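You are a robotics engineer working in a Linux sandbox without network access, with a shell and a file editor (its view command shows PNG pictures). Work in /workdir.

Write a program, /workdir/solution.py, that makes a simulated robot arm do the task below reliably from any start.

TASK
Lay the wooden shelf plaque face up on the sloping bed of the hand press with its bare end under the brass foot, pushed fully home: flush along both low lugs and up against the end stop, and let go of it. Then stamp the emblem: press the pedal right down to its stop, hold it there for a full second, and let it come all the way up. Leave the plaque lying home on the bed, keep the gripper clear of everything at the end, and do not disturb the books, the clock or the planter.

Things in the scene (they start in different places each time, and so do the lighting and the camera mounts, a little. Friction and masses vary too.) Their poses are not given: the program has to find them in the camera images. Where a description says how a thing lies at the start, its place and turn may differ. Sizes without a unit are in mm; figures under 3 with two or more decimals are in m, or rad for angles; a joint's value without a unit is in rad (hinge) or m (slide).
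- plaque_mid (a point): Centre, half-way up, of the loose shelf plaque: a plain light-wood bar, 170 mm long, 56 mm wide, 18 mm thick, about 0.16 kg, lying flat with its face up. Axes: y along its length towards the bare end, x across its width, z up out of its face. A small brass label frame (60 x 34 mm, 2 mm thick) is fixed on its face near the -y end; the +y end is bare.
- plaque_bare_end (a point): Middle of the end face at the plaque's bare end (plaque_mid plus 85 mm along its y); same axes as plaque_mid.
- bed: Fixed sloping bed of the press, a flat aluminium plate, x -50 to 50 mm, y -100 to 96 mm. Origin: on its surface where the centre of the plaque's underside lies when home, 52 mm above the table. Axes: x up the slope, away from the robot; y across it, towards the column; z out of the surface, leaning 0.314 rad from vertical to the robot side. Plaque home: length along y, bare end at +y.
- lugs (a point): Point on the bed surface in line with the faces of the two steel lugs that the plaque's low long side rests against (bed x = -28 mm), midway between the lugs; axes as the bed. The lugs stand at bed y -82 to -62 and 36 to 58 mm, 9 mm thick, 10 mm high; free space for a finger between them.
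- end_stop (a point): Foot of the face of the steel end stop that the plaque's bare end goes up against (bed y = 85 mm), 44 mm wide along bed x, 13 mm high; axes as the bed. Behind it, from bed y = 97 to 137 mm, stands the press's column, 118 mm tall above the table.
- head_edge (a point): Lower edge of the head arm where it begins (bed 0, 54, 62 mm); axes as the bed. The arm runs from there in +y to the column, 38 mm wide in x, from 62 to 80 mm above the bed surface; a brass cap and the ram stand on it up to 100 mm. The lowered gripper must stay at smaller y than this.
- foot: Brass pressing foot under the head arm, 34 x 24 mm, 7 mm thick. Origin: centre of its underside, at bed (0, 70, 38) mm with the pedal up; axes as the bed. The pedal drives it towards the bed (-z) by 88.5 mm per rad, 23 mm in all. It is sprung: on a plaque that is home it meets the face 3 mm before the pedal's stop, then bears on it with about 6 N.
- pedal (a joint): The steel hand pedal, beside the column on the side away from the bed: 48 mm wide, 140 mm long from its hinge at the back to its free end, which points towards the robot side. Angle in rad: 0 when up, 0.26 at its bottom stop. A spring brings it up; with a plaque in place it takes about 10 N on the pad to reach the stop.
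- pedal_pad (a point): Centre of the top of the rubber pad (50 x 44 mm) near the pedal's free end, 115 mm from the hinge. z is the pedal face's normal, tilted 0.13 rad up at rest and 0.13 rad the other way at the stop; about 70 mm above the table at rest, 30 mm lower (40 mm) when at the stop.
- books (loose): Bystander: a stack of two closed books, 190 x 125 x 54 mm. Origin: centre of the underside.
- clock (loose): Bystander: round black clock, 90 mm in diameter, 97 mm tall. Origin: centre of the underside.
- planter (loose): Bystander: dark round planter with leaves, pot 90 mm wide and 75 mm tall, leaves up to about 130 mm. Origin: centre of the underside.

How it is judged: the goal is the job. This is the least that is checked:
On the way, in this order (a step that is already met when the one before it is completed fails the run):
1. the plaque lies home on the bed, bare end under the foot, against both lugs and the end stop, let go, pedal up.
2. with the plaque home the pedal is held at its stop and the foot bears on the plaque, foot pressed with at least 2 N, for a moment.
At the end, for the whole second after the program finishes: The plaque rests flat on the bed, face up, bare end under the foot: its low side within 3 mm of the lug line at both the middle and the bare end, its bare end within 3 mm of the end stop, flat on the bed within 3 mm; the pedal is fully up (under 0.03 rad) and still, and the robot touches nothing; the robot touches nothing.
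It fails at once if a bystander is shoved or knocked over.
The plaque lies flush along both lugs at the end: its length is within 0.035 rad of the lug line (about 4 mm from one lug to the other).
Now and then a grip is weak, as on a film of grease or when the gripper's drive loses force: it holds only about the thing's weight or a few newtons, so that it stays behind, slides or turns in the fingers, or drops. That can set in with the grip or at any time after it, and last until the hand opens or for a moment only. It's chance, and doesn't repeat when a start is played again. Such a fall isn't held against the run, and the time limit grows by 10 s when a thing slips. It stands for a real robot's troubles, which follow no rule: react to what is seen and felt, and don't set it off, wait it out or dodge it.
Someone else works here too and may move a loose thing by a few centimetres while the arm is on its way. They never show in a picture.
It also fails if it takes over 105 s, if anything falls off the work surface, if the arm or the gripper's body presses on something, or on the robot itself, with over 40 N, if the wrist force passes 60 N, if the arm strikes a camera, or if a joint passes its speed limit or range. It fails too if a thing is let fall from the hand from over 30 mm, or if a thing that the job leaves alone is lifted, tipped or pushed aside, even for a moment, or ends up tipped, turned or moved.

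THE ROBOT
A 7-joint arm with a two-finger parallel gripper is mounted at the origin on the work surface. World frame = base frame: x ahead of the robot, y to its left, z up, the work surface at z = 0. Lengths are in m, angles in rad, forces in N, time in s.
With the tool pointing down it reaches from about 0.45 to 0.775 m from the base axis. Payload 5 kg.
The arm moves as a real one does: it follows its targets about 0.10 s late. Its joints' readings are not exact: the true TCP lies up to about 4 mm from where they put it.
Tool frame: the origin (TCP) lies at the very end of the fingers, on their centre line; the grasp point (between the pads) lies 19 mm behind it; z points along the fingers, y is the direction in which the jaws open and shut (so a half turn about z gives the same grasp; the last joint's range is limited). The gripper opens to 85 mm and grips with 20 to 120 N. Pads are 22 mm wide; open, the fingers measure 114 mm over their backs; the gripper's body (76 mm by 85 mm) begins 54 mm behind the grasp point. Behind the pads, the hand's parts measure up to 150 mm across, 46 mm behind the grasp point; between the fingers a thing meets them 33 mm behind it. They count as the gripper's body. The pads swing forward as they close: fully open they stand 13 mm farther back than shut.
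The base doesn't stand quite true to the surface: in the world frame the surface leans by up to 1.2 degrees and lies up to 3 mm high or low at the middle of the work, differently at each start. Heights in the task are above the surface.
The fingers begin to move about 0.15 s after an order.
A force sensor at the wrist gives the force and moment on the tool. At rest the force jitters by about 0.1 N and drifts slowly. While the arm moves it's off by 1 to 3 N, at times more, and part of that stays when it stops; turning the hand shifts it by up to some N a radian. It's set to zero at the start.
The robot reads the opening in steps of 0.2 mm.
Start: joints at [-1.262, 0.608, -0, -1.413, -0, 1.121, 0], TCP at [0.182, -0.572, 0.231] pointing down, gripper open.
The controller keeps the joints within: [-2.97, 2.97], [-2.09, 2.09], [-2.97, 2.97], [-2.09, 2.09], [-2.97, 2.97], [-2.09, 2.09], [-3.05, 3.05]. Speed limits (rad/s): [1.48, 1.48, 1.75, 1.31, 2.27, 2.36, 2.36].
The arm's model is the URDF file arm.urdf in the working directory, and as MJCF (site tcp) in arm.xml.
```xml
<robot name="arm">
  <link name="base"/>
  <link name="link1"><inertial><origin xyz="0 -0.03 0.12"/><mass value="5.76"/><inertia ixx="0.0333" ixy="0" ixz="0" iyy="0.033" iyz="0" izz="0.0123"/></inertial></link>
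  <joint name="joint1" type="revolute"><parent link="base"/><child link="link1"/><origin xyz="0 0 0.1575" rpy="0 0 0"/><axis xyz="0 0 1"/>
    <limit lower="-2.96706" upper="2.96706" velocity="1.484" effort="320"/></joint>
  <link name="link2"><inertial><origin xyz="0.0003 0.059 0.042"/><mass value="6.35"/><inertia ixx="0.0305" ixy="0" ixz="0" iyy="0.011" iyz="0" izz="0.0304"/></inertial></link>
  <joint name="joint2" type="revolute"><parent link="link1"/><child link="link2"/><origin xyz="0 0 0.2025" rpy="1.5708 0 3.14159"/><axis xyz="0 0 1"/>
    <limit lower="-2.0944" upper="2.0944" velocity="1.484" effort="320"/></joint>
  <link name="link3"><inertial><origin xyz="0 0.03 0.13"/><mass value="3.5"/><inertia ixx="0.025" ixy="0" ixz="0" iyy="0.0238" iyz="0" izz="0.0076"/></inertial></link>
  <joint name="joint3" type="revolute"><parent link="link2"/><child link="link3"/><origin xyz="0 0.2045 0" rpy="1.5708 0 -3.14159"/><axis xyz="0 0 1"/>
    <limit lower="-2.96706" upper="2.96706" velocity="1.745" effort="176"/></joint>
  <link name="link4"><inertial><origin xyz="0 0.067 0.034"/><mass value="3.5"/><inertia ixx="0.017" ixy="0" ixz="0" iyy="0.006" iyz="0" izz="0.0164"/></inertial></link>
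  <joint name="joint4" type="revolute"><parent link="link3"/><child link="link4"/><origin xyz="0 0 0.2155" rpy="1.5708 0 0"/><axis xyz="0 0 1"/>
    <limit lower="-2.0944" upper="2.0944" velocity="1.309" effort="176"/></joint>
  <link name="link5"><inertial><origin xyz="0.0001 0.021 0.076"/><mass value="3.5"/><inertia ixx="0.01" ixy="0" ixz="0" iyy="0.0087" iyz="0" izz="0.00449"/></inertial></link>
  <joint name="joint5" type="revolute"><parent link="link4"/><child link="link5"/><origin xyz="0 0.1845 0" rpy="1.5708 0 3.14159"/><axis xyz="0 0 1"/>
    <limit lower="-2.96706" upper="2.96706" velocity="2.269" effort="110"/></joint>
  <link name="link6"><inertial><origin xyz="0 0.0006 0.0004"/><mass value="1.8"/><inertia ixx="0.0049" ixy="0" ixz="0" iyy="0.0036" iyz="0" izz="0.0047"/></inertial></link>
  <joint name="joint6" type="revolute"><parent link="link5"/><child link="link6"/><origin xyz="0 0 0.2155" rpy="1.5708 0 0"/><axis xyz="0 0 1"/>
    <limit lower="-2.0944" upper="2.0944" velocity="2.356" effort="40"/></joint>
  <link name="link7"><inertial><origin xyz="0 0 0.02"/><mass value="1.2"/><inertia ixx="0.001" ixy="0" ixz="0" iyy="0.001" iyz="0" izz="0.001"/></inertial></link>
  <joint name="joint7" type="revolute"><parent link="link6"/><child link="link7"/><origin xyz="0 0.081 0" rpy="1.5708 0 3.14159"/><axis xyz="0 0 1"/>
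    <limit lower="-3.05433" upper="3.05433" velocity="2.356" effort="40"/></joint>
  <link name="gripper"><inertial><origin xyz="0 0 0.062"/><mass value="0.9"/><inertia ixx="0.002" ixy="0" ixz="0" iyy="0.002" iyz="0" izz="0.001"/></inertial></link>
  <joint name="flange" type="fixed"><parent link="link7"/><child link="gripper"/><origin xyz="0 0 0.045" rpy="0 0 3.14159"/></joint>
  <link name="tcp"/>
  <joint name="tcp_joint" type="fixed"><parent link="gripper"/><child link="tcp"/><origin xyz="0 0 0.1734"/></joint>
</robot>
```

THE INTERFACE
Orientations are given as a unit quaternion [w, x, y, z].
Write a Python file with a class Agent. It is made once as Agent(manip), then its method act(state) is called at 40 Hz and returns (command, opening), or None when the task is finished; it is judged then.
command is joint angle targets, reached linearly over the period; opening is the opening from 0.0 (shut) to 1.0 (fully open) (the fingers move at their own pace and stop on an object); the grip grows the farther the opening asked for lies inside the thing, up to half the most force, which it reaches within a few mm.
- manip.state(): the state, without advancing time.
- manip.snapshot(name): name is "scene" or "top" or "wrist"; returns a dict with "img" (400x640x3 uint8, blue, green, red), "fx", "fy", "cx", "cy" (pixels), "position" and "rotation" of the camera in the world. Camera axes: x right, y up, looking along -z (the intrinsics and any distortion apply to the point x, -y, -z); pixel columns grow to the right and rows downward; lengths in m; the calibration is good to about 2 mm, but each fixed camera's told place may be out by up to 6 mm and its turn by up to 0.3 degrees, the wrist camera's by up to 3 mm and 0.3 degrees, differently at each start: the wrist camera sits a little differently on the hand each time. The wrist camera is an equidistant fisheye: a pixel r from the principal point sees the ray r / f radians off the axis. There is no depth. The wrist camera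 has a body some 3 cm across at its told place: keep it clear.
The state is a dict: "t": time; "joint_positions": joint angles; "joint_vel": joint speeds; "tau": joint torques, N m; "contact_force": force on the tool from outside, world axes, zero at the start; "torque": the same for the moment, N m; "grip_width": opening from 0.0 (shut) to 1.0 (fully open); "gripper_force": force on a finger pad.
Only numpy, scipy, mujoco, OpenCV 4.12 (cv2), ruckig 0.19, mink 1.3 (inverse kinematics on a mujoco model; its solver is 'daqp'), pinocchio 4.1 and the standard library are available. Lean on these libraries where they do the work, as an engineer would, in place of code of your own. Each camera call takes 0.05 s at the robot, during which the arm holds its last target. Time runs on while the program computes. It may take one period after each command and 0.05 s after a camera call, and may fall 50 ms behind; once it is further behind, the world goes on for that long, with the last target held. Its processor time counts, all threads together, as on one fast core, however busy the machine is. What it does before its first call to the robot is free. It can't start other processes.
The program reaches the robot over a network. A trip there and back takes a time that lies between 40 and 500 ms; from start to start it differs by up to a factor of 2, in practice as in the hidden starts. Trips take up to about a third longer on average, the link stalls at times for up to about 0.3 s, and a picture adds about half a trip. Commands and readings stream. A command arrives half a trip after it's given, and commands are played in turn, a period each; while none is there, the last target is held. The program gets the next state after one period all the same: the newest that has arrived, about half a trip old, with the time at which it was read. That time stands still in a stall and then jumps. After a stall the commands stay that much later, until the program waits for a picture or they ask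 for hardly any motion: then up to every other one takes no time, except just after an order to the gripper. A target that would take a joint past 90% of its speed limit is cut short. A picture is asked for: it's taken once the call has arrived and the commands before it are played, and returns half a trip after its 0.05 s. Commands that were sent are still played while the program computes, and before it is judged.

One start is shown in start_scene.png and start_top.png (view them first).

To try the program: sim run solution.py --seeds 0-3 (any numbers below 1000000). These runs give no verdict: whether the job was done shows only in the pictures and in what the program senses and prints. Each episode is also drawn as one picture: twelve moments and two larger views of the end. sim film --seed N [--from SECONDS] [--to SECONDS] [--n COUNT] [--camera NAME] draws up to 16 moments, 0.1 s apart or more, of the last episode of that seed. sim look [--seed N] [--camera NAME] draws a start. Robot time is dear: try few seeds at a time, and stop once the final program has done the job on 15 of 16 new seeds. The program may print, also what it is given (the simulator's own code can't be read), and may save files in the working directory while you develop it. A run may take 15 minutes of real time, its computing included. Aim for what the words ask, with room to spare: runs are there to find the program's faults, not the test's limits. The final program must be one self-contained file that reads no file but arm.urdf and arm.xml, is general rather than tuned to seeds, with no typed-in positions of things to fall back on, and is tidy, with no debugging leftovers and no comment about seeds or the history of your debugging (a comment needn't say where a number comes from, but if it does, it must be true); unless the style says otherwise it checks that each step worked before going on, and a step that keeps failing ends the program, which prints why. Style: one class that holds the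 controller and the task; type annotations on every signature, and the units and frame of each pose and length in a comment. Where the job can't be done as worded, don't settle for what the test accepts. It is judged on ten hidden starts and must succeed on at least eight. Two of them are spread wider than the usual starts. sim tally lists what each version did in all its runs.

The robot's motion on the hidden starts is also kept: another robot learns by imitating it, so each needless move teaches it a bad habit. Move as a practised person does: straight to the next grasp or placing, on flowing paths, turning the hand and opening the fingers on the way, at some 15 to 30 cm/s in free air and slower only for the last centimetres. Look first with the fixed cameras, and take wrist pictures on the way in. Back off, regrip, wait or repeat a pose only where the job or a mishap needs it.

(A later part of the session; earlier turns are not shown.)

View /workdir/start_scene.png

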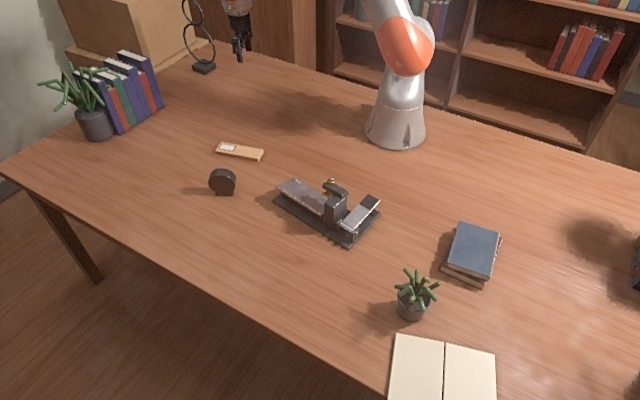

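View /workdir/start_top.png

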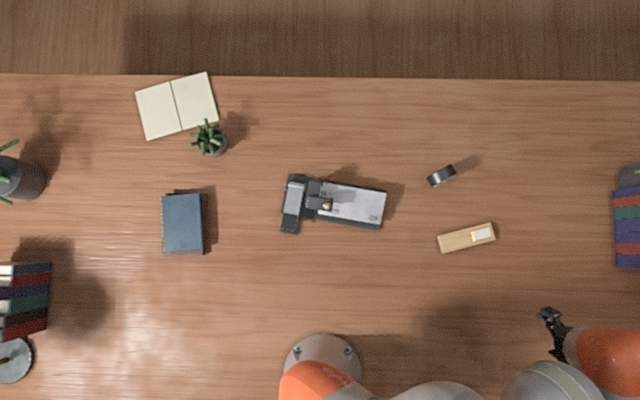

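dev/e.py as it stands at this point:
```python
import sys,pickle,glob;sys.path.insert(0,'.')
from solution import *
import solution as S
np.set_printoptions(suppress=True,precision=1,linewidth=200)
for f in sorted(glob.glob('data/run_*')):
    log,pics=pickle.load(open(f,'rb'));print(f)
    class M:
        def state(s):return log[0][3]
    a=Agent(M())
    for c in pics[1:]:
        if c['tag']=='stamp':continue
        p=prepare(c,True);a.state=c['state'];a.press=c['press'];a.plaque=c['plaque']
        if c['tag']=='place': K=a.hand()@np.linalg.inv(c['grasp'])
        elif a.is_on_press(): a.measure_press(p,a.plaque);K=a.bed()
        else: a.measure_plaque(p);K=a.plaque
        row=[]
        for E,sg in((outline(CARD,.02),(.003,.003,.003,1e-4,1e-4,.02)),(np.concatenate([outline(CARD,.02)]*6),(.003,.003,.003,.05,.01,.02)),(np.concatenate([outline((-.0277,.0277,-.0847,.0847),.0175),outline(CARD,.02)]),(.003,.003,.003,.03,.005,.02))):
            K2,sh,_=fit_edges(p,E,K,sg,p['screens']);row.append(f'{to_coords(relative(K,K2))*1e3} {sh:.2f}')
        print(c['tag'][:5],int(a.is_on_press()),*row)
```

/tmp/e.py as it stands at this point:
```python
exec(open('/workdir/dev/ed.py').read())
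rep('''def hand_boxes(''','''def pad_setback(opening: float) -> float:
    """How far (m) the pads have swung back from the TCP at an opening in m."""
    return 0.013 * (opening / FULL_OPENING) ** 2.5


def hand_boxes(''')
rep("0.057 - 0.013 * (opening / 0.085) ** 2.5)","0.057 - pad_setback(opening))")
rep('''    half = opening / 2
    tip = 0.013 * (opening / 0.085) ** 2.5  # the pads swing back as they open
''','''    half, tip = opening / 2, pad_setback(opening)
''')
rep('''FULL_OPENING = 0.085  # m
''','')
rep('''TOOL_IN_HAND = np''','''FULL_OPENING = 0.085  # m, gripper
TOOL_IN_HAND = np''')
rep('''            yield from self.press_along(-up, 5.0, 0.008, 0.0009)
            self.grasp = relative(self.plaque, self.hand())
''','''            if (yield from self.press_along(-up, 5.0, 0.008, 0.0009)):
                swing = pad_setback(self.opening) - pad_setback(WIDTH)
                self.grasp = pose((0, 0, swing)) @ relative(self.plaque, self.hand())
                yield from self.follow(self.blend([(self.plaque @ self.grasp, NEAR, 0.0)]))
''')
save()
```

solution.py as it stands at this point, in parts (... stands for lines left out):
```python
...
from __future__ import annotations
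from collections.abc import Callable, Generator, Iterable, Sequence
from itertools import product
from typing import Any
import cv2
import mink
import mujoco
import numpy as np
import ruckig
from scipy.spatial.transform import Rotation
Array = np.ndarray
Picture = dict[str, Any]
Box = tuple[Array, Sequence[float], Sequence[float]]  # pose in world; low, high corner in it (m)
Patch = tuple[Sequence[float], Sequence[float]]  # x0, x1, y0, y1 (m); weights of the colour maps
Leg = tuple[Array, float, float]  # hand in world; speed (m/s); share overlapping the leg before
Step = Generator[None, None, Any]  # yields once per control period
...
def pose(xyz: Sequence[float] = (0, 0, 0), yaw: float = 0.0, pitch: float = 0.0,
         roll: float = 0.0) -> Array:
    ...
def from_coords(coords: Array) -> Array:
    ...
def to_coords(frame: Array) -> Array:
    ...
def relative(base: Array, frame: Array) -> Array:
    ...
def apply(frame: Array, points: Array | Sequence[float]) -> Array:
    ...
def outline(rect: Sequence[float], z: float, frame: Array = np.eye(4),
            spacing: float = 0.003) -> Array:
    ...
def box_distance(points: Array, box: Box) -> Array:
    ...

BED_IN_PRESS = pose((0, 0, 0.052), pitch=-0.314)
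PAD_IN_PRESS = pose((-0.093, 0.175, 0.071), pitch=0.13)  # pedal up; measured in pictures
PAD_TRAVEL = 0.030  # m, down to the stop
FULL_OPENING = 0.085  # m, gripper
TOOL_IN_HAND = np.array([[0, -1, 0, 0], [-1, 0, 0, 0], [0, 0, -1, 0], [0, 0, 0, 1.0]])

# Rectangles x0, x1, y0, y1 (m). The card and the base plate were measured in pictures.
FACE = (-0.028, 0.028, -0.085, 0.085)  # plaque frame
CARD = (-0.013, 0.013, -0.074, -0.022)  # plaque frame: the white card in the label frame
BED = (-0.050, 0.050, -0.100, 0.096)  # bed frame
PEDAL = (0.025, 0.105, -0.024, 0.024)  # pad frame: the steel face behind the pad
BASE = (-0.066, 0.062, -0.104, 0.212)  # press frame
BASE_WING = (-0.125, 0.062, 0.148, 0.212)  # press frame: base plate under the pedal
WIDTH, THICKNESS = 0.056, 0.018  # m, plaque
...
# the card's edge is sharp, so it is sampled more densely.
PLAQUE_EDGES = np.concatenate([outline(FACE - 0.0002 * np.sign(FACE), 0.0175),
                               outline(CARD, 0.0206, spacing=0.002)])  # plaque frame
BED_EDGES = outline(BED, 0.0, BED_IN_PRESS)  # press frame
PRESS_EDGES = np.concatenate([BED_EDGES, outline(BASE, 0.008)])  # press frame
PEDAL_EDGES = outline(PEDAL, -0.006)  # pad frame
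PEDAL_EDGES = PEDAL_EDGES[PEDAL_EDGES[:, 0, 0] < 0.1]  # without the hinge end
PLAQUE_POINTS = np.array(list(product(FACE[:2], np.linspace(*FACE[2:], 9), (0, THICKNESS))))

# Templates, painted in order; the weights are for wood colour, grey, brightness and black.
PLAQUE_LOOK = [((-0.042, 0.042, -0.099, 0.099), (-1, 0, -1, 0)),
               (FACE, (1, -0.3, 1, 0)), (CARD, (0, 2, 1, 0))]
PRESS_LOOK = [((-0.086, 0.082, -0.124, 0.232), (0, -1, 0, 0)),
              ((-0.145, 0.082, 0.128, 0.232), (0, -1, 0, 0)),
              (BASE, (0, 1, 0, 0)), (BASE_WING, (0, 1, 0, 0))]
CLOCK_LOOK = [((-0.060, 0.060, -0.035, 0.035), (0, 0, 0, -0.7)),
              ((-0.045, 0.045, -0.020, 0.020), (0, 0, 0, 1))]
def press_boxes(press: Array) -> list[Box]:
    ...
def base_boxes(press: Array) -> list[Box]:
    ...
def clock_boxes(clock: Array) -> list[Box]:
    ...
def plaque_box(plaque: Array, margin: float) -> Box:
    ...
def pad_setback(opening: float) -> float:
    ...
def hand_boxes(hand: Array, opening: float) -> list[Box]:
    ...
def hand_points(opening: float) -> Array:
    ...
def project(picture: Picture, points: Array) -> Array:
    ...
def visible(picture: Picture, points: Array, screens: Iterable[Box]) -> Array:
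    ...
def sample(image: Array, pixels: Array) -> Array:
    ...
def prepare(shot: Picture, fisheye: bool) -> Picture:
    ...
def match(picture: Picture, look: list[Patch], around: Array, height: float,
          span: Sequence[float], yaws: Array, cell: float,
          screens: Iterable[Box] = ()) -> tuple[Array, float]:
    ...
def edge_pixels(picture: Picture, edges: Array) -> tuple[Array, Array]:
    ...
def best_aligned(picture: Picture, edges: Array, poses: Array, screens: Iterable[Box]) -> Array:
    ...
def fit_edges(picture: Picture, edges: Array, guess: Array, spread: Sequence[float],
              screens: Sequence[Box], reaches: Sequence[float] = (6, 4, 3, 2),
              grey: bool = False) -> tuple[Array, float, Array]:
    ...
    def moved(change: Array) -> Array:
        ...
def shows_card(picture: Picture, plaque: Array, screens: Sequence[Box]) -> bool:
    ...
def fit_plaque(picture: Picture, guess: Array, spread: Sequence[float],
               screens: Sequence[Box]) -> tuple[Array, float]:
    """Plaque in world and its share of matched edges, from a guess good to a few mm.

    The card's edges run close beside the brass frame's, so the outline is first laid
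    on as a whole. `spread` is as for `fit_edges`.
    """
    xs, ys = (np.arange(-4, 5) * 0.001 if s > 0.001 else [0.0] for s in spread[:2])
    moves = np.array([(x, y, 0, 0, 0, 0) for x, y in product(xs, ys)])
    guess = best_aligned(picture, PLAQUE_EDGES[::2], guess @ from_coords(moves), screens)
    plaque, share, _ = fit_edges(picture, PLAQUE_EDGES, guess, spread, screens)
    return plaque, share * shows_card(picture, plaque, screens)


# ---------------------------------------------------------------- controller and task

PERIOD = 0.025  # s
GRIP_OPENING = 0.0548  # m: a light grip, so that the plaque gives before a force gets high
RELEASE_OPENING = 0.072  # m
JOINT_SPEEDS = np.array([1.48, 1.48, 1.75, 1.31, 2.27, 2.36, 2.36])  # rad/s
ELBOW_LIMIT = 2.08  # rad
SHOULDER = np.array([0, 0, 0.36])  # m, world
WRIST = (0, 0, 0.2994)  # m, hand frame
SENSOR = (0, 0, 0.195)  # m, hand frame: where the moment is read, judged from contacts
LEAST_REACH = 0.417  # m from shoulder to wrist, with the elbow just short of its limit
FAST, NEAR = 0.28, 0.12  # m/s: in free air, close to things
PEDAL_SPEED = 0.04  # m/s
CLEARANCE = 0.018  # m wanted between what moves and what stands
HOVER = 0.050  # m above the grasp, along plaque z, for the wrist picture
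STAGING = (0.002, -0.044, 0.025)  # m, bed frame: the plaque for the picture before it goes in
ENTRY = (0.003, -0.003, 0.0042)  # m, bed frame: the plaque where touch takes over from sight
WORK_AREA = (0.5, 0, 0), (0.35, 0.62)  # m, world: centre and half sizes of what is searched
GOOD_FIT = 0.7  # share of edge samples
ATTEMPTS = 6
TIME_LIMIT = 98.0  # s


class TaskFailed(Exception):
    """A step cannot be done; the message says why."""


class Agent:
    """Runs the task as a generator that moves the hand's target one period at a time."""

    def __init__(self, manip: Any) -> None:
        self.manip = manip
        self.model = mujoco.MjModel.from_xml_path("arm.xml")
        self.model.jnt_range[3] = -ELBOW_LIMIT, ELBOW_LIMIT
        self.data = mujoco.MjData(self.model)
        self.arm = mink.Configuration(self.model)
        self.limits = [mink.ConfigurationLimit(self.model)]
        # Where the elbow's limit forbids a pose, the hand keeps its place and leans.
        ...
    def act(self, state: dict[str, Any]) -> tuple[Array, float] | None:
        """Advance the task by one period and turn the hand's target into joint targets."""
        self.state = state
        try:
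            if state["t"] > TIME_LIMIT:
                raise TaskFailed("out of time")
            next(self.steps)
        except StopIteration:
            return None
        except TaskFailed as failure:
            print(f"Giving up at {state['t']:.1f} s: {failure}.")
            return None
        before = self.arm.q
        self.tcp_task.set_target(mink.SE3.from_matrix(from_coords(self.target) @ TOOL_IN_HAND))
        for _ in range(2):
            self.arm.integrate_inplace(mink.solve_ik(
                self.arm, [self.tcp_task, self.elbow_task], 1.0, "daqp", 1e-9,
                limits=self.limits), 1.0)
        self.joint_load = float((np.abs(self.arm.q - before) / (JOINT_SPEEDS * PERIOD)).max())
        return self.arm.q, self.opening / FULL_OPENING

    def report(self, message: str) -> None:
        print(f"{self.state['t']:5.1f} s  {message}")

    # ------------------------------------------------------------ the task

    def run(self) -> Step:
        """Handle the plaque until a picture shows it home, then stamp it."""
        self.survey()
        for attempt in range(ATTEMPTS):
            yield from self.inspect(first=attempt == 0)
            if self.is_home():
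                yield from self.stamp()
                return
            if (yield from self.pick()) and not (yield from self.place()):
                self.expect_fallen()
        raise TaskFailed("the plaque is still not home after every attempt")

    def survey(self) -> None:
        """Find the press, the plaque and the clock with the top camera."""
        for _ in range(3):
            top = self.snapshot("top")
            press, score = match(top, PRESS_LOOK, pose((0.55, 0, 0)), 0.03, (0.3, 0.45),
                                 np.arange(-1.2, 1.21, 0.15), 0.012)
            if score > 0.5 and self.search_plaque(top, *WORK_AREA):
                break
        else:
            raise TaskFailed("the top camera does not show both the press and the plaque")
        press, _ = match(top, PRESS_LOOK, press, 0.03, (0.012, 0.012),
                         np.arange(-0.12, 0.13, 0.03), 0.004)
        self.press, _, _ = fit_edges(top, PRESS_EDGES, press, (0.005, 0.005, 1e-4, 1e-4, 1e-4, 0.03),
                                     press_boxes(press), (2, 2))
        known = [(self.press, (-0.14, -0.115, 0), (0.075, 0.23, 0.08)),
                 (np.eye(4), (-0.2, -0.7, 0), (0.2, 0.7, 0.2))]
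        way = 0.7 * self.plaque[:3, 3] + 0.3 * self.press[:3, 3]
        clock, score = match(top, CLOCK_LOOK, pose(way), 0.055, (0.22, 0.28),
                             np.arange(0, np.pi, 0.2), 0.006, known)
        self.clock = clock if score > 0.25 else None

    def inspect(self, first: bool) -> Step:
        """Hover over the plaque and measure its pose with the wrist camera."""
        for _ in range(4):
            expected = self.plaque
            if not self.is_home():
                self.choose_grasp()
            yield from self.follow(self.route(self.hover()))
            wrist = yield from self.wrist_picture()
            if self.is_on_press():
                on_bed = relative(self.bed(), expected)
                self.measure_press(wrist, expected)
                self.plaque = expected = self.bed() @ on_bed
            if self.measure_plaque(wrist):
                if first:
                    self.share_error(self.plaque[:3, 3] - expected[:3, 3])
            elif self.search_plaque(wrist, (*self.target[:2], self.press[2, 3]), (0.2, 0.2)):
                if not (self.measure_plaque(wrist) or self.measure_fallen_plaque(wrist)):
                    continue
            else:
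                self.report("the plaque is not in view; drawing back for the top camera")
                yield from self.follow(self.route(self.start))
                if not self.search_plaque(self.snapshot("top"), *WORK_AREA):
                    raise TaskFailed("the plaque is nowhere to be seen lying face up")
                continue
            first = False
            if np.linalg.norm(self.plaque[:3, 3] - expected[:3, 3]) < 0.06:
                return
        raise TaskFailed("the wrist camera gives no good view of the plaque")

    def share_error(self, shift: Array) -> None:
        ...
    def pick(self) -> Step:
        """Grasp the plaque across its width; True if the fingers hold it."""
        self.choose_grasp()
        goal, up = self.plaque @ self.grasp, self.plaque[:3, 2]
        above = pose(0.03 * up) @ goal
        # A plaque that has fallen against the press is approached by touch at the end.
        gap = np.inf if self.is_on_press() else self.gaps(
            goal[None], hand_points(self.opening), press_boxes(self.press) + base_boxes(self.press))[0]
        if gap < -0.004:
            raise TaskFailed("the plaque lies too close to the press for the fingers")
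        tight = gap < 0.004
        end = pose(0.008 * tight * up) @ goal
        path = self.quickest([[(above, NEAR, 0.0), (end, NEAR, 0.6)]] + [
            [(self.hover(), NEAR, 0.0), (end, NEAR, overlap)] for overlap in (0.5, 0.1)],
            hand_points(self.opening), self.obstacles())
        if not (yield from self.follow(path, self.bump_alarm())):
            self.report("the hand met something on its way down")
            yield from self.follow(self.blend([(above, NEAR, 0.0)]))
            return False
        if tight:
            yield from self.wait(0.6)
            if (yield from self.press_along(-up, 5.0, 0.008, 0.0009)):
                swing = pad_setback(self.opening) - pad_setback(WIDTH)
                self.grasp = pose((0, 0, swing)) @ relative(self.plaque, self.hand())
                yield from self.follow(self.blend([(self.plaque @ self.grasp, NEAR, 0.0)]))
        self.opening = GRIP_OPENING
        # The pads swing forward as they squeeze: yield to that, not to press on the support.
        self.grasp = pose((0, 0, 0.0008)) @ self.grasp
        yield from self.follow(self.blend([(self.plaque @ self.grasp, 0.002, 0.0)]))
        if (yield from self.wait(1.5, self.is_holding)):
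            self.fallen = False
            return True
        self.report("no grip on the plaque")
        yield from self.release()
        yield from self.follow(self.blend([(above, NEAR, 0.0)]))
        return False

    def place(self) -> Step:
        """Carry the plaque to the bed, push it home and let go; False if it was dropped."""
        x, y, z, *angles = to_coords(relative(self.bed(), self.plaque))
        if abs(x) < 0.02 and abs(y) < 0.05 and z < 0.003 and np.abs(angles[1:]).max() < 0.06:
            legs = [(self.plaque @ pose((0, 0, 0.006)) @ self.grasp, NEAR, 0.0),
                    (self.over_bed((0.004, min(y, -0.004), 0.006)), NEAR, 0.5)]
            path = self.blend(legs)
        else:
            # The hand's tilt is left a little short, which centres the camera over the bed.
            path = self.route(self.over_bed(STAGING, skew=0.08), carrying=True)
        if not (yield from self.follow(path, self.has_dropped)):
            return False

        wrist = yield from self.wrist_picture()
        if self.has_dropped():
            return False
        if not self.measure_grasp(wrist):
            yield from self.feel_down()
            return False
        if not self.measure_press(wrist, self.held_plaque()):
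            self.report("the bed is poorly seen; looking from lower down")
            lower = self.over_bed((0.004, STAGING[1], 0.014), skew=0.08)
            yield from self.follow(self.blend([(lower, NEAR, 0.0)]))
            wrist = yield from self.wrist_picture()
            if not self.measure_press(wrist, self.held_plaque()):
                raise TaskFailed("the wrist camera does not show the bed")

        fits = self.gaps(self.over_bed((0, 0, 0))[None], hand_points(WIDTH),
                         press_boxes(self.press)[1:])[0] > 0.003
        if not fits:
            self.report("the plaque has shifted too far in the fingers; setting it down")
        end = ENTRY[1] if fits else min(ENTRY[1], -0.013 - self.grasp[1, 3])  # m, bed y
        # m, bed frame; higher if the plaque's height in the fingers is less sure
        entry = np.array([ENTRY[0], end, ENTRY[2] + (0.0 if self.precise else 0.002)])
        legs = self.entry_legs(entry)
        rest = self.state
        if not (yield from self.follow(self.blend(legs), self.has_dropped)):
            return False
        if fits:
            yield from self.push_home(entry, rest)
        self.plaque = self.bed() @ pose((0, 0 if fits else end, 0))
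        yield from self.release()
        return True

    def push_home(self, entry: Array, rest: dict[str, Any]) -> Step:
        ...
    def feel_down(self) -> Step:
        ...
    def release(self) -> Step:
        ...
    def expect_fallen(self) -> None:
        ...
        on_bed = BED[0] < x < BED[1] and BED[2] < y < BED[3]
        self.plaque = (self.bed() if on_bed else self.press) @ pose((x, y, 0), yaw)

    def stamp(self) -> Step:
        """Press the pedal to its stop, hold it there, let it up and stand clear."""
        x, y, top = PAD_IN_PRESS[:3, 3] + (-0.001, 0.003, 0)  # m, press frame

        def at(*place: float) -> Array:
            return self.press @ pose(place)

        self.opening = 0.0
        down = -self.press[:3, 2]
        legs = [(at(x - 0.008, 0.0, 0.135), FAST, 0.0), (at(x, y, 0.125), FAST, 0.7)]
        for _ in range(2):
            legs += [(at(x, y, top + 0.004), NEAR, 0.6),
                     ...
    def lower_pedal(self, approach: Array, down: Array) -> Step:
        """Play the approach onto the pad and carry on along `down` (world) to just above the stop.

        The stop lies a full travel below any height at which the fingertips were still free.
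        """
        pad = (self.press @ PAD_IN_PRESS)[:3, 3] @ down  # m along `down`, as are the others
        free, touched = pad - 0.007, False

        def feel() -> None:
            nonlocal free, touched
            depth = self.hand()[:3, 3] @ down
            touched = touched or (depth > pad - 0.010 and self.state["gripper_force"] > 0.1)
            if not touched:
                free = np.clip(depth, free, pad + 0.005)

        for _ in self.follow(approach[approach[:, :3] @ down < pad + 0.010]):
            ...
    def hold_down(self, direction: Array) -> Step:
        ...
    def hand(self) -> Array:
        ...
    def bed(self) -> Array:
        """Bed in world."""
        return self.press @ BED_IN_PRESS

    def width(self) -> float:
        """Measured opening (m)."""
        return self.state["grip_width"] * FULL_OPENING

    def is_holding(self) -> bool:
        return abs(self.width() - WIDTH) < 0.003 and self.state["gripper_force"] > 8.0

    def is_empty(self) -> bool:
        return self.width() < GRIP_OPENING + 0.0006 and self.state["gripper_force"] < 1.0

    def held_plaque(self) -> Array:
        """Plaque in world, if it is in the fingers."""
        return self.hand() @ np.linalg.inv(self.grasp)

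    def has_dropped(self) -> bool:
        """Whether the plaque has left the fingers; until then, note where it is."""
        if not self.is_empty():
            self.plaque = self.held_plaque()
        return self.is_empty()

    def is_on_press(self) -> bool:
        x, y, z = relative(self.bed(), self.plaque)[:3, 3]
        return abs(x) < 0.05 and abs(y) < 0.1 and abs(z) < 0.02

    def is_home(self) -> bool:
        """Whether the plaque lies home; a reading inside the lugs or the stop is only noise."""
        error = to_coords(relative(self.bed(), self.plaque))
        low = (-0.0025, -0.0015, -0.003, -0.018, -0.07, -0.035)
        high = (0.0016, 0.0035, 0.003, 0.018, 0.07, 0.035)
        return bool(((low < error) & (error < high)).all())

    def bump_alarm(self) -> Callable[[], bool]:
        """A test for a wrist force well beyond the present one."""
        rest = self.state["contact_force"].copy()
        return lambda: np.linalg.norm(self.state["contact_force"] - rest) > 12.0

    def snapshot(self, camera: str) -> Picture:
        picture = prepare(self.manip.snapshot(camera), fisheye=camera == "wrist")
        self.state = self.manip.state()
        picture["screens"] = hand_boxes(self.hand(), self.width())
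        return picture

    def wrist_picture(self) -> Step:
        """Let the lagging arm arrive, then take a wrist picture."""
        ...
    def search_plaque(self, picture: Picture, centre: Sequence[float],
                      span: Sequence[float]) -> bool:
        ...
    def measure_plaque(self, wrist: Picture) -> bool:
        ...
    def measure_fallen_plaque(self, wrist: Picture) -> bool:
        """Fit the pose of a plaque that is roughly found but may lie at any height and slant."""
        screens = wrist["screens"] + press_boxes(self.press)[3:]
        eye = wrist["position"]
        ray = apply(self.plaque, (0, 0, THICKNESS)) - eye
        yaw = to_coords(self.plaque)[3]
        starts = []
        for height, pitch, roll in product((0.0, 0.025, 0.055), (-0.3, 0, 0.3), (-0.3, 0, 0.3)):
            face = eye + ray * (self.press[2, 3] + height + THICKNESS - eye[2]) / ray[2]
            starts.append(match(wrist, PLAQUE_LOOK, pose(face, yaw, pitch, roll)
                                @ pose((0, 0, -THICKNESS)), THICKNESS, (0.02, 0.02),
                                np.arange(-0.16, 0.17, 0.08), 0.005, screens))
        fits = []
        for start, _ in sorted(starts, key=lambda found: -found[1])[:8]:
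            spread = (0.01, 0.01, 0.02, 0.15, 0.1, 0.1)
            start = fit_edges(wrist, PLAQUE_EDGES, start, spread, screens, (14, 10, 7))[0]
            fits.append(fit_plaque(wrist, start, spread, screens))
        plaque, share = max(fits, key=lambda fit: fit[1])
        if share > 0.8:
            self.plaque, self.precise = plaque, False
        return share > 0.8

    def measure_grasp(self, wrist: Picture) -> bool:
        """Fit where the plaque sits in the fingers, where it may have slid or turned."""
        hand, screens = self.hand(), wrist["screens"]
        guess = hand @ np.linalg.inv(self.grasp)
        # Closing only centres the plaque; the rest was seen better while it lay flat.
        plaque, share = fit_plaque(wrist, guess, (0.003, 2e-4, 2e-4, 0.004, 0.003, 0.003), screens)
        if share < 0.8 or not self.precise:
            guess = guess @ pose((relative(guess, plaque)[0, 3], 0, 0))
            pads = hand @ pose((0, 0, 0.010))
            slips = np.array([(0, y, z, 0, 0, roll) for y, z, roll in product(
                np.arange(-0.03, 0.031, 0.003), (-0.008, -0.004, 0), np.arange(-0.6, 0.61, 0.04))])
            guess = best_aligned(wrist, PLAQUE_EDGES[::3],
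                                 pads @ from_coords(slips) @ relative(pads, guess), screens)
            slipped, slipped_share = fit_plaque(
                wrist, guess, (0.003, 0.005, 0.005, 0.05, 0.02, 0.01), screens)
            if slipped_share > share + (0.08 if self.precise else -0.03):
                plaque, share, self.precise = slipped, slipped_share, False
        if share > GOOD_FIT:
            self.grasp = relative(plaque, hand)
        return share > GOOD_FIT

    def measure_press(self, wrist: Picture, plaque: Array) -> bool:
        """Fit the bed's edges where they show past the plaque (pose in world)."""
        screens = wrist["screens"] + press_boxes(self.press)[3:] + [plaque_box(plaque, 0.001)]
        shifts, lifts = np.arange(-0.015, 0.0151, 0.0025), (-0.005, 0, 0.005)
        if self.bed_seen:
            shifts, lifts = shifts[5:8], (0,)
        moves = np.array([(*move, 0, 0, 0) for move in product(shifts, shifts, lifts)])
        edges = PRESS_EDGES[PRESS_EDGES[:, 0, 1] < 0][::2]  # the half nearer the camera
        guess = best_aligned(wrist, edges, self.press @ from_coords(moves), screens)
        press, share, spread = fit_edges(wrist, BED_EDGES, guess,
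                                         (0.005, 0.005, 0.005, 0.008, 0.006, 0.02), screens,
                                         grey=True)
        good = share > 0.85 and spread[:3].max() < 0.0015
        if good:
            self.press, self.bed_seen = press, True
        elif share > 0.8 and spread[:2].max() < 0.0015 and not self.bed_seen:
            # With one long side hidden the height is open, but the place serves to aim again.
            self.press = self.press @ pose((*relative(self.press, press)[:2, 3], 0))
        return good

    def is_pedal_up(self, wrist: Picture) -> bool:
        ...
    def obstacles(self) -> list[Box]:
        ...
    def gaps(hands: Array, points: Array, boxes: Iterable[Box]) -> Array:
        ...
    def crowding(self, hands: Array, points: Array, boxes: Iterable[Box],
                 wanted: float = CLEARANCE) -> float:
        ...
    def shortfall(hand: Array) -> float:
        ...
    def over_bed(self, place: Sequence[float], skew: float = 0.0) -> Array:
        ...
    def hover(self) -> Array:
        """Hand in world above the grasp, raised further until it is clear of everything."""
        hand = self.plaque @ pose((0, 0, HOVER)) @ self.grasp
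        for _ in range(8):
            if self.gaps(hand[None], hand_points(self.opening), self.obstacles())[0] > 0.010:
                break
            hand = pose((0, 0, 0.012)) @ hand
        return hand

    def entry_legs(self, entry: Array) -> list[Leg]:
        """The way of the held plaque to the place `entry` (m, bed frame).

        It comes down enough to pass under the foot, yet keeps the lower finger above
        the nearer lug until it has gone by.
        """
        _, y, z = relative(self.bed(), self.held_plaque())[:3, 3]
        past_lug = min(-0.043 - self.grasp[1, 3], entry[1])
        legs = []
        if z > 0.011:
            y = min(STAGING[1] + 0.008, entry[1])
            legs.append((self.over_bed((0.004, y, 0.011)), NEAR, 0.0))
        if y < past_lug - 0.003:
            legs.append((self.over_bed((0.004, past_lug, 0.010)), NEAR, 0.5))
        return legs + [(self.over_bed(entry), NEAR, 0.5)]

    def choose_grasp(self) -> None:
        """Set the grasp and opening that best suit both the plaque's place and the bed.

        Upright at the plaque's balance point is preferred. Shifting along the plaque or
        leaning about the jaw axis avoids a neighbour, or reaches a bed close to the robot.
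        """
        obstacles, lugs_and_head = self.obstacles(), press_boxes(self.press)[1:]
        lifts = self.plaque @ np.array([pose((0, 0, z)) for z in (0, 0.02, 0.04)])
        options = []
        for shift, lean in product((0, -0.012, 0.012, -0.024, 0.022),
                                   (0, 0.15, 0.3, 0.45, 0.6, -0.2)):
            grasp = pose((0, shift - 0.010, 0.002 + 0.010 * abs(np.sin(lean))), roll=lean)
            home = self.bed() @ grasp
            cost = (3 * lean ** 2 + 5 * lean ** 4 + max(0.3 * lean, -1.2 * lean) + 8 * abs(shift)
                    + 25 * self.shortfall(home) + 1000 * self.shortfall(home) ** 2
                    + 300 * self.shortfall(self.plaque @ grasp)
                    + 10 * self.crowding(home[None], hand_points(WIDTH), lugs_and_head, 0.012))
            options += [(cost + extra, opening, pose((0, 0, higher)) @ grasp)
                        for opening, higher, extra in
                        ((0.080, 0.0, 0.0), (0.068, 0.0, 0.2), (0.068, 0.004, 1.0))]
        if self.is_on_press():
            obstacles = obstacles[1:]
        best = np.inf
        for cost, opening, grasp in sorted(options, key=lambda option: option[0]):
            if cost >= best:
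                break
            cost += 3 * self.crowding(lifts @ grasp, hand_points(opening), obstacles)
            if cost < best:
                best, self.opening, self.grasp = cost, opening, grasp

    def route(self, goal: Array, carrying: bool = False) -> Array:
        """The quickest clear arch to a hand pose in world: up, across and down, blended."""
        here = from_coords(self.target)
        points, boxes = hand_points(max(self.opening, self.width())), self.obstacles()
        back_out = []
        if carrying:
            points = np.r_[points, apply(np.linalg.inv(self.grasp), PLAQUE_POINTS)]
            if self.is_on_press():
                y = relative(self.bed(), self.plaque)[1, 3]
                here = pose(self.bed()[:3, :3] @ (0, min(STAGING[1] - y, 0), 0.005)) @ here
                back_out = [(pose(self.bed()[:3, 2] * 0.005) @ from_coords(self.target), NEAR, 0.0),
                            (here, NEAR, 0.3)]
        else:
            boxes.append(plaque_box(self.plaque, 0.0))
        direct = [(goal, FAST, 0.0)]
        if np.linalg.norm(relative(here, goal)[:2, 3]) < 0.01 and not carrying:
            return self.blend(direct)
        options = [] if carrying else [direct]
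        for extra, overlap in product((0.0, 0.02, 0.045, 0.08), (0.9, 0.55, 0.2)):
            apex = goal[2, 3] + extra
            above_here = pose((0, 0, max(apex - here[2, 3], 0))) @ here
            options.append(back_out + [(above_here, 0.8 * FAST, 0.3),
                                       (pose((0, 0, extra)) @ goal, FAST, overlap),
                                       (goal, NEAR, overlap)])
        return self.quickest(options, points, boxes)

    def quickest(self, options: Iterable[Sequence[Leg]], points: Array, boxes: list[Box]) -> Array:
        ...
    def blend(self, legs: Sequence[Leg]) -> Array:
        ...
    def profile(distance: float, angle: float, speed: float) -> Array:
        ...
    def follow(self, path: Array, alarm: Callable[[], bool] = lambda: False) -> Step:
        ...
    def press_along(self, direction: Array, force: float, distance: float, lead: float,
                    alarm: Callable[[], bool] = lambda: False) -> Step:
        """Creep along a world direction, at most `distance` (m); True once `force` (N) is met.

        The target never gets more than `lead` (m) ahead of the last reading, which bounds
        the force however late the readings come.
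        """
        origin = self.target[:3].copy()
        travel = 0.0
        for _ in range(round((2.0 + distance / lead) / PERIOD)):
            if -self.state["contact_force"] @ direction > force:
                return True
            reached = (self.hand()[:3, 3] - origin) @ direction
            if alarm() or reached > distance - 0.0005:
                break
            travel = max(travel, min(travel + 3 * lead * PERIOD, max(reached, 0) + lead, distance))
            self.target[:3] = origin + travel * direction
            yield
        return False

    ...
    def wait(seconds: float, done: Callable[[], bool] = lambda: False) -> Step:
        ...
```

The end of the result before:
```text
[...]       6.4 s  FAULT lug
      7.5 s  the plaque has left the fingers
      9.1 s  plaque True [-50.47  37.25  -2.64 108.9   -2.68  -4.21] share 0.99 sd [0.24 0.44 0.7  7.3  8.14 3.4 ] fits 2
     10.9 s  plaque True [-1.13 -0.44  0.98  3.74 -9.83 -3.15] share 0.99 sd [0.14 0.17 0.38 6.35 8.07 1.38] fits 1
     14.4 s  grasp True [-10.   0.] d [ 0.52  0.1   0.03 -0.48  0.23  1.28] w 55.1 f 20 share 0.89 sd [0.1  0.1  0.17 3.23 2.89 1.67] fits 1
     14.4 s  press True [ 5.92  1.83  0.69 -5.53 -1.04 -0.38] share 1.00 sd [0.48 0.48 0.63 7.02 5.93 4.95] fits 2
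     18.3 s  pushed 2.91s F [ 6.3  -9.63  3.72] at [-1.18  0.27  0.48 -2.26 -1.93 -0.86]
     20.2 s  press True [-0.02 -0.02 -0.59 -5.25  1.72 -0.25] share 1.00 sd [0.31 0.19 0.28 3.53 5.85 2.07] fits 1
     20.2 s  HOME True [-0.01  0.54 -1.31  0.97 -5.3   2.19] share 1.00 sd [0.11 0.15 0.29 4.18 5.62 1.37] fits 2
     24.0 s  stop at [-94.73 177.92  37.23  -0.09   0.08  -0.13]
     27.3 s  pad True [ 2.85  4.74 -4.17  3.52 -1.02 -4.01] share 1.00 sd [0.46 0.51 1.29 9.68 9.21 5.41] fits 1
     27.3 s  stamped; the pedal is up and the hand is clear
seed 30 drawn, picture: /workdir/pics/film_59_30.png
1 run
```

```bash
cd /workdir && cat > /tmp/e.py <<'EOF'
exec(open('/workdir/dev/ed.py').read())
rep('''class TaskFailed(Exception):
    """A step cannot be done; the message says why."""


''','')
rep('TaskFailed','RuntimeError')
rep('''    """Runs the task as a generator that moves the hand's target one period at a time."""
''','''    """Runs the task as a generator that moves the hand's target one period at a time.

    A step that cannot be done raises RuntimeError, which ends the run and is printed.
    """
''')
rep('''WORK_AREA = (0.5, 0, 0), (0.35, 0.62)  # m, world: centre and half sizes of what is searched
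''','''# m, world: centre and half sizes of the parts of the table that are searched
WORK_AREA = (0.5, 0, 0), (0.35, 0.62)
PRESS_AREA = (0.55, 0, 0), (0.3, 0.45)
''')
rep('''pose((0.55, 0, 0)), 0.03, (0.3, 0.45),''','''pose(PRESS_AREA[0]), 0.03, PRESS_AREA[1],''')
rep('''        self.press, _, _ = fit_edges(top, PRESS_EDGES, press, (0.005, 0.005, 1e-4, 1e-4, 1e-4, 0.03),
                                     press_boxes(press), (2, 2))
''','''        on_table = (0.005, 0.005, 1e-4, 1e-4, 1e-4, 0.03)  # m, rad
        self.press, _, _ = fit_edges(top, PRESS_EDGES, press, on_table, press_boxes(press), (2, 2))
        # The press and the robot are dark as well, so they are kept out of the clock's search.
''')
rep('''        gap = np.inf if self.is_on_press() else self.gaps(
            goal[None], hand_points(self.opening), press_boxes(self.press) + base_boxes(self.press))[0]
''','''        press = press_boxes(self.press) + base_boxes(self.press)
        points = hand_points(self.opening)
        gap = np.inf if self.is_on_press() else self.gaps(goal[None], points, press)[0]  # m
''')
rep('''            hand_points(self.opening), self.obstacles())
        if not (yield from self.follow(path, self.bump''','''            points, self.obstacles())
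        if not (yield from self.follow(path, self.bump''')
rep('''        goal, up = self.plaque @ self.grasp, self.plaque[:3, 2]
        above = pose(0.03 * up) @ goal
''','''        goal, up = self.plaque @ self.grasp, self.plaque[:3, 2]  # hand and direction in world
        above = pose(0.03 * up) @ goal
''')
rep('''            if self.is_home():
                yield from self.stamp()
''','''            if self.is_home():
                x, y, _, yaw, _, _ = to_coords(relative(self.bed(), self.plaque))
                self.report(f"the plaque is home: {1000 * x:.1f} mm from the lugs, "
                            f"{-1000 * y:.1f} mm from the end stop, turned {yaw:.3f} rad")
                yield from self.stamp()
''')
rep('''        x, y, z, *angles = to_coords(relative(self.bed(), self.plaque))
        if abs(x)''','''        x, y, z, *angles = to_coords(relative(self.bed(), self.plaque))  # m, rad; bed frame
        # A plaque that already lies nearly home only needs raising off the bed.
        if abs(x)''')
rep('''        def at(*place: float) -> Array:
''','''        def at(*place: float) -> Array:
            """Upright hand in world at a place (m, press frame)."""
''')
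rep('''        def feel() -> None:
''','''        def feel() -> None:
            """Note how deep the fingertips got before they touched the pad."""
''')
rep('''    def is_on_press(self) -> bool:
''','''    def is_on_press(self) -> bool:
        """Whether the plaque's centre lies on the bed."""
''')
rep('''    def is_holding(self) -> bool:
''','''    def is_holding(self) -> bool:
        """Whether the fingers squeeze something as wide as the plaque."""
''')
rep('''    def is_empty(self) -> bool:
''','''    def is_empty(self) -> bool:
        """Whether the fingers have closed to the grip's opening and met nothing."""
''')
rep('''    def snapshot(self, camera: str) -> Picture:
''','''    def snapshot(self, camera: str) -> Picture:
        """A prepared picture, with the boxes in world that the hand hides."""
''')
rep('''    def report(self, message: str) -> None:
''','''    def report(self, message: str) -> None:
        """Print a message with the time."""
''')
rep('''        error = to_coords(relative(self.bed(), self.plaque))
        low''','''        error = to_coords(relative(self.bed(), self.plaque))  # m, rad; bed frame
        low''')
rep('''        for shift, lean in product((0, -0.012''','''        # Shifts (m) are along plaque y, and leans (rad) about plaque x.
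        for shift, lean in product((0, -0.012''')
rep('''        here = from_coords(self.target)
        points, boxes''','''        here = from_coords(self.target)  # hand in world
        points, boxes''')
rep('''            if self.is_on_press():
                y = relative(self.bed(), self.plaque)[1, 3]
''','''            if self.is_on_press():  # first draw it out from under the foot
                y = relative(self.bed(), self.plaque)[1, 3]  # m, bed frame
''')
rep('''        past_lug = min(-0.043 - self.grasp[1, 3], entry[1])
''','''        past_lug = min(-0.043 - self.grasp[1, 3], entry[1])  # m, bed y
''')
rep('''        origin = self.target[:3].copy()
        travel = 0.0
''','''        origin = self.target[:3].copy()  # m, world
        travel = 0.0  # m along `direction`
''')
rep('''        ray = apply(self.plaque, (0, 0, THICKNESS)) - eye
''','''        ray = apply(self.plaque, (0, 0, THICKNESS)) - eye  # m, world
''')
rep('''        guess = hand @ np.linalg.inv(self.grasp)
        # Closing''','''        guess = self.held_plaque()
        # Closing''')
rep('''            pads = hand @ pose((0, 0, 0.010))
''','''            pads = hand @ pose((0, 0, 0.010))  # in world: where the pads meet the plaque
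''')
rep('''(-0.005, 0, 0.005)
        if self.bed_seen''','''(-0.005, 0, 0.005)  # m, press frame
        if self.bed_seen''')
rep('''# Rectangles x0, x1, y0, y1 (m). The card and the base plate were measured in pictures.''','''# Rectangles x0, x1, y0, y1 (m). The card and the base plate were measured in pictures.''')
rep('''PLAQUE_POINTS = np.array(list(product(FACE[:2], np.linspace(*FACE[2:], 9), (0, THICKNESS))))
''','''# m, plaque frame: along its four long edges
PLAQUE_POINTS = np.array(list(product(FACE[:2], np.linspace(*FACE[2:], 9), (0, THICKNESS))))
''')
save()
EOF
python /tmp/e.py; awk 'length>100{print FILENAME":"FNR": "length}' solution.py; python -m pyflakes solution.py 2>&1 | head; python - <<'EOF'
import ast,re
s=open('/workdir/solution.py').read();t=ast.parse(s)
for n in ast.walk(t):
    if isinstance(n,ast.FunctionDef):
        if n.returns is None or any(a.annotation is None and a.arg!='self' for a in n.args.args): print('annot',n.name)
        if len(re.findall(r'\b'+n.name+r'\b',s))<2: print('unused',n.name)
    if isinstance(n,ast.Name) and isinstance(n.ctx,ast.Store) and len(re.findall(r'\b'+n.id+r'\b',s))<2: print('unused',n.id)
EOF
grep -n -i "seed\|debug" solution.py; sim run solution.py --seeds 200-203
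```

```text
unused __init__
unused act
seed 200: ran (21.32 s, 0.28 s of it while the program computed)
  peaks (forces smoothed over 0.04 s; joint_speed as a share of its limit): {'wrist_N': 33.73, 'joint_speed': 0.51}
  printed:
     12.7 s  the plaque is home: -0.1 mm from the lugs, -0.0 mm from the end stop, turned 0.001 rad
     19.8 s  stamped; the pedal is up and the hand is clear
seed 201: ran (21.3 s, 0.28 s of it while the program computed)
  peaks (forces smoothed over 0.04 s; joint_speed as a share of its limit): {'wrist_N': 31.93, 'joint_speed': 0.36}
  printed:
     13.0 s  the plaque is home: -0.1 mm from the lugs, -0.3 mm from the end stop, turned -0.002 rad
     19.9 s  stamped; the pedal is up and the hand is clear
seed 202: ran (20.6 s, 0.28 s of it while the program computed)
  peaks (forces smoothed over 0.04 s; joint_speed as a share of its limit): {'wrist_N': 33.91, 'joint_speed': 0.41}
  printed:
     12.5 s  the plaque is home: 0.1 mm from the lugs, -0.4 mm from the end stop, turned -0.000 rad
     19.2 s  stamped; the pedal is up and the hand is clear
seed 203: ran (22.66 s, 0.42 s of it while the program computed)
  peaks (forces smoothed over 0.04 s; joint_speed as a share of its limit): {'wrist_N': 34.26, 'joint_speed': 0.67}; upsets: ['plaque was moved 23 mm at 2.2 s']
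  printed:
     13.2 s  the plaque is home: -0.4 mm from the lugs, -0.5 mm from the end stop, turned 0.005 rad
     21.2 s  stamped; the pedal is up and the hand is clear
seed 200 drawn, picture: /workdir/pics/film_63_200.png
seed 201 drawn, picture: /workdir/pics/film_63_201.png
seed 202 drawn, picture: /workdir/pics/film_63_202.png
seed 203 drawn, picture: /workdir/pics/film_63_203.png
4 run
```

View /workdir/pics/film_63_203.png

```bash
cd /workdir && sim run solution.py --seeds 204-209
```

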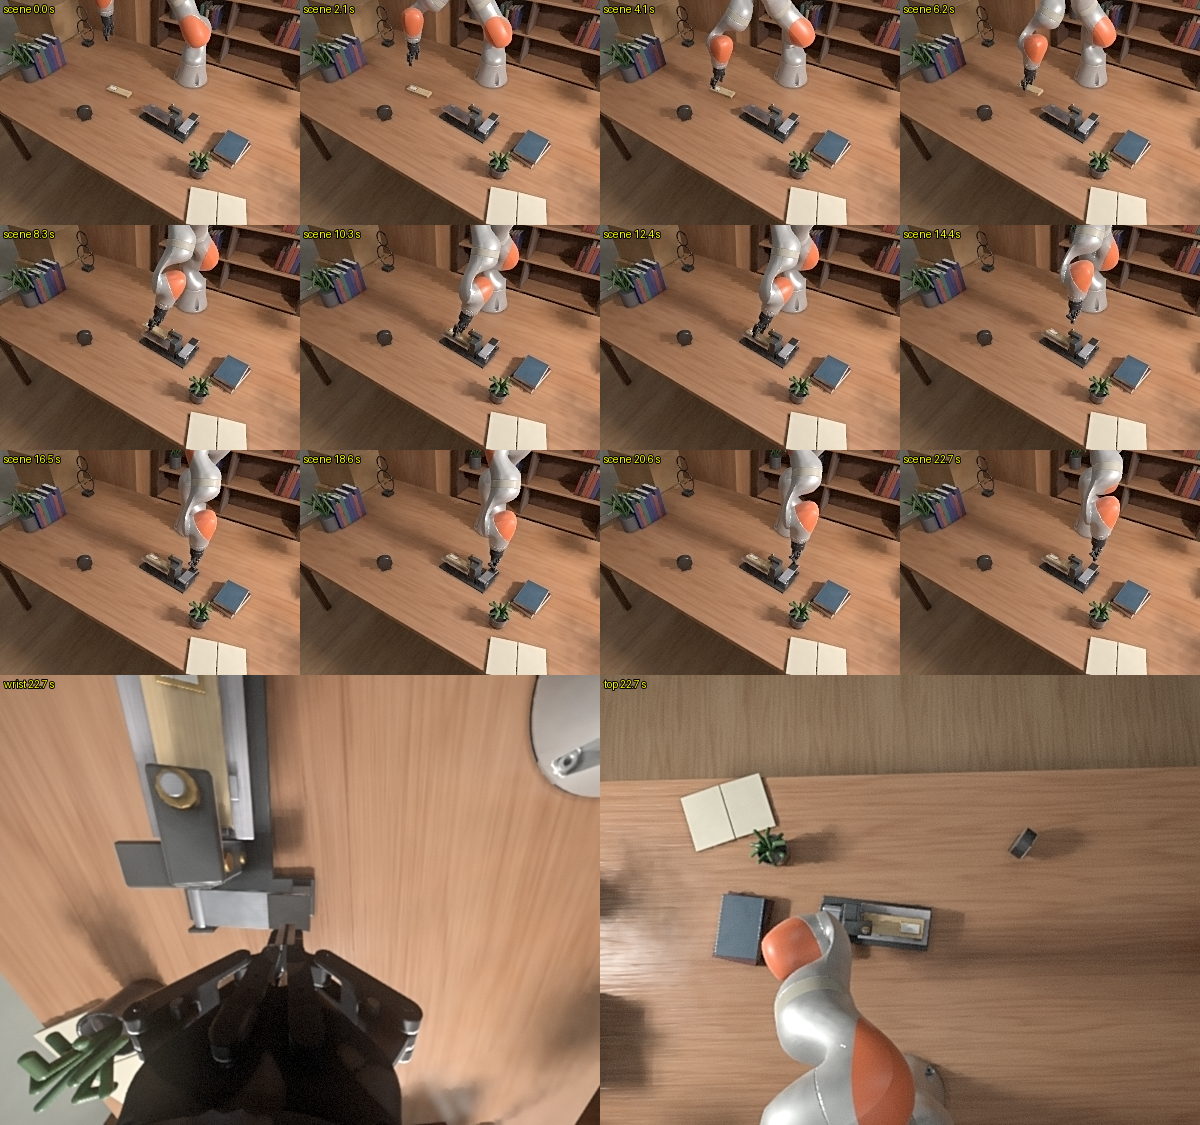

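```text
seed 204: ran (22.64 s, 0.47 s of it while the program computed)
  peaks (forces smoothed over 0.04 s; joint_speed as a share of its limit): {'wrist_N': 39.26, 'joint_speed': 0.47}
  printed:
     13.6 s  the plaque is home: -0.2 mm from the lugs, 0.0 mm from the end stop, turned -0.001 rad
     21.1 s  stamped; the pedal is up and the hand is clear
seed 205: ran (20.72 s, 0.53 s of it while the program computed)
  peaks (forces smoothed over 0.04 s; joint_speed as a share of its limit): {'wrist_N': 31.28, 'joint_speed': 0.4}; upsets: ['plaque was moved 21 mm at 2.5 s']
  printed:
     12.4 s  the plaque is home: -0.1 mm from the lugs, -0.3 mm from the end stop, turned -0.001 rad
     19.3 s  stamped; the pedal is up and the hand is clear
seed 206: ran (22.93 s, 0.42 s of it while the program computed)
  peaks (forces smoothed over 0.04 s; joint_speed as a share of its limit): {'wrist_N': 30.17, 'joint_speed': 0.61}; upsets: ['plaque was moved 22 mm at 2.7 s']
  printed:
     13.9 s  the plaque is home: -0.1 mm from the lugs, -0.4 mm from the end stop, turned -0.001 rad
     21.4 s  stamped; the pedal is up and the hand is clear
seed 207: ran (22.83 s, 0.44 s of it while the program computed)
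  peaks (forces smoothed over 0.04 s; joint_speed as a share of its limit): {'wrist_N': 33.32, 'joint_speed': 0.38}; upsets: ['plaque was moved 16 mm at 2.2 s']
  printed:
     13.4 s  the plaque is home: 0.2 mm from the lugs, 0.1 mm from the end stop, turned -0.002 rad
     21.3 s  stamped; the pedal is up and the hand is clear
seed 208: ran (23.22 s, 0.31 s of it while the program computed)
  peaks (forces smoothed over 0.04 s; joint_speed as a share of its limit): {'wrist_N': 29.03, 'joint_speed': 0.55}
  printed:
     14.1 s  the plaque is home: 0.1 mm from the lugs, -0.1 mm from the end stop, turned -0.003 rad
     21.7 s  stamped; the pedal is up and the hand is clear
seed 209: ran (22.41 s, 0.3 s of it while the program computed)
  peaks (forces smoothed over 0.04 s; joint_speed as a share of its limit): {'wrist_N': 30.51, 'joint_speed': 0.71}
  printed:
     13.3 s  the plaque is home: 0.6 mm from the lugs, 0.3 mm from the end stop, turned -0.002 rad
     20.9 s  stamped; the pedal is up and the hand is clear
seed 204 drawn, picture: /workdir/pics/film_69_204.png
seed 205 drawn, picture: /workdir/pics/film_69_205.png
seed 206 drawn, picture: /workdir/pics/film_69_206.png
seed 207 drawn, picture: /workdir/pics/film_69_207.png
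seed 208 drawn, picture: /workdir/pics/film_69_208.png
seed 209 drawn, picture: /workdir/pics/film_69_209.png
6 run
```

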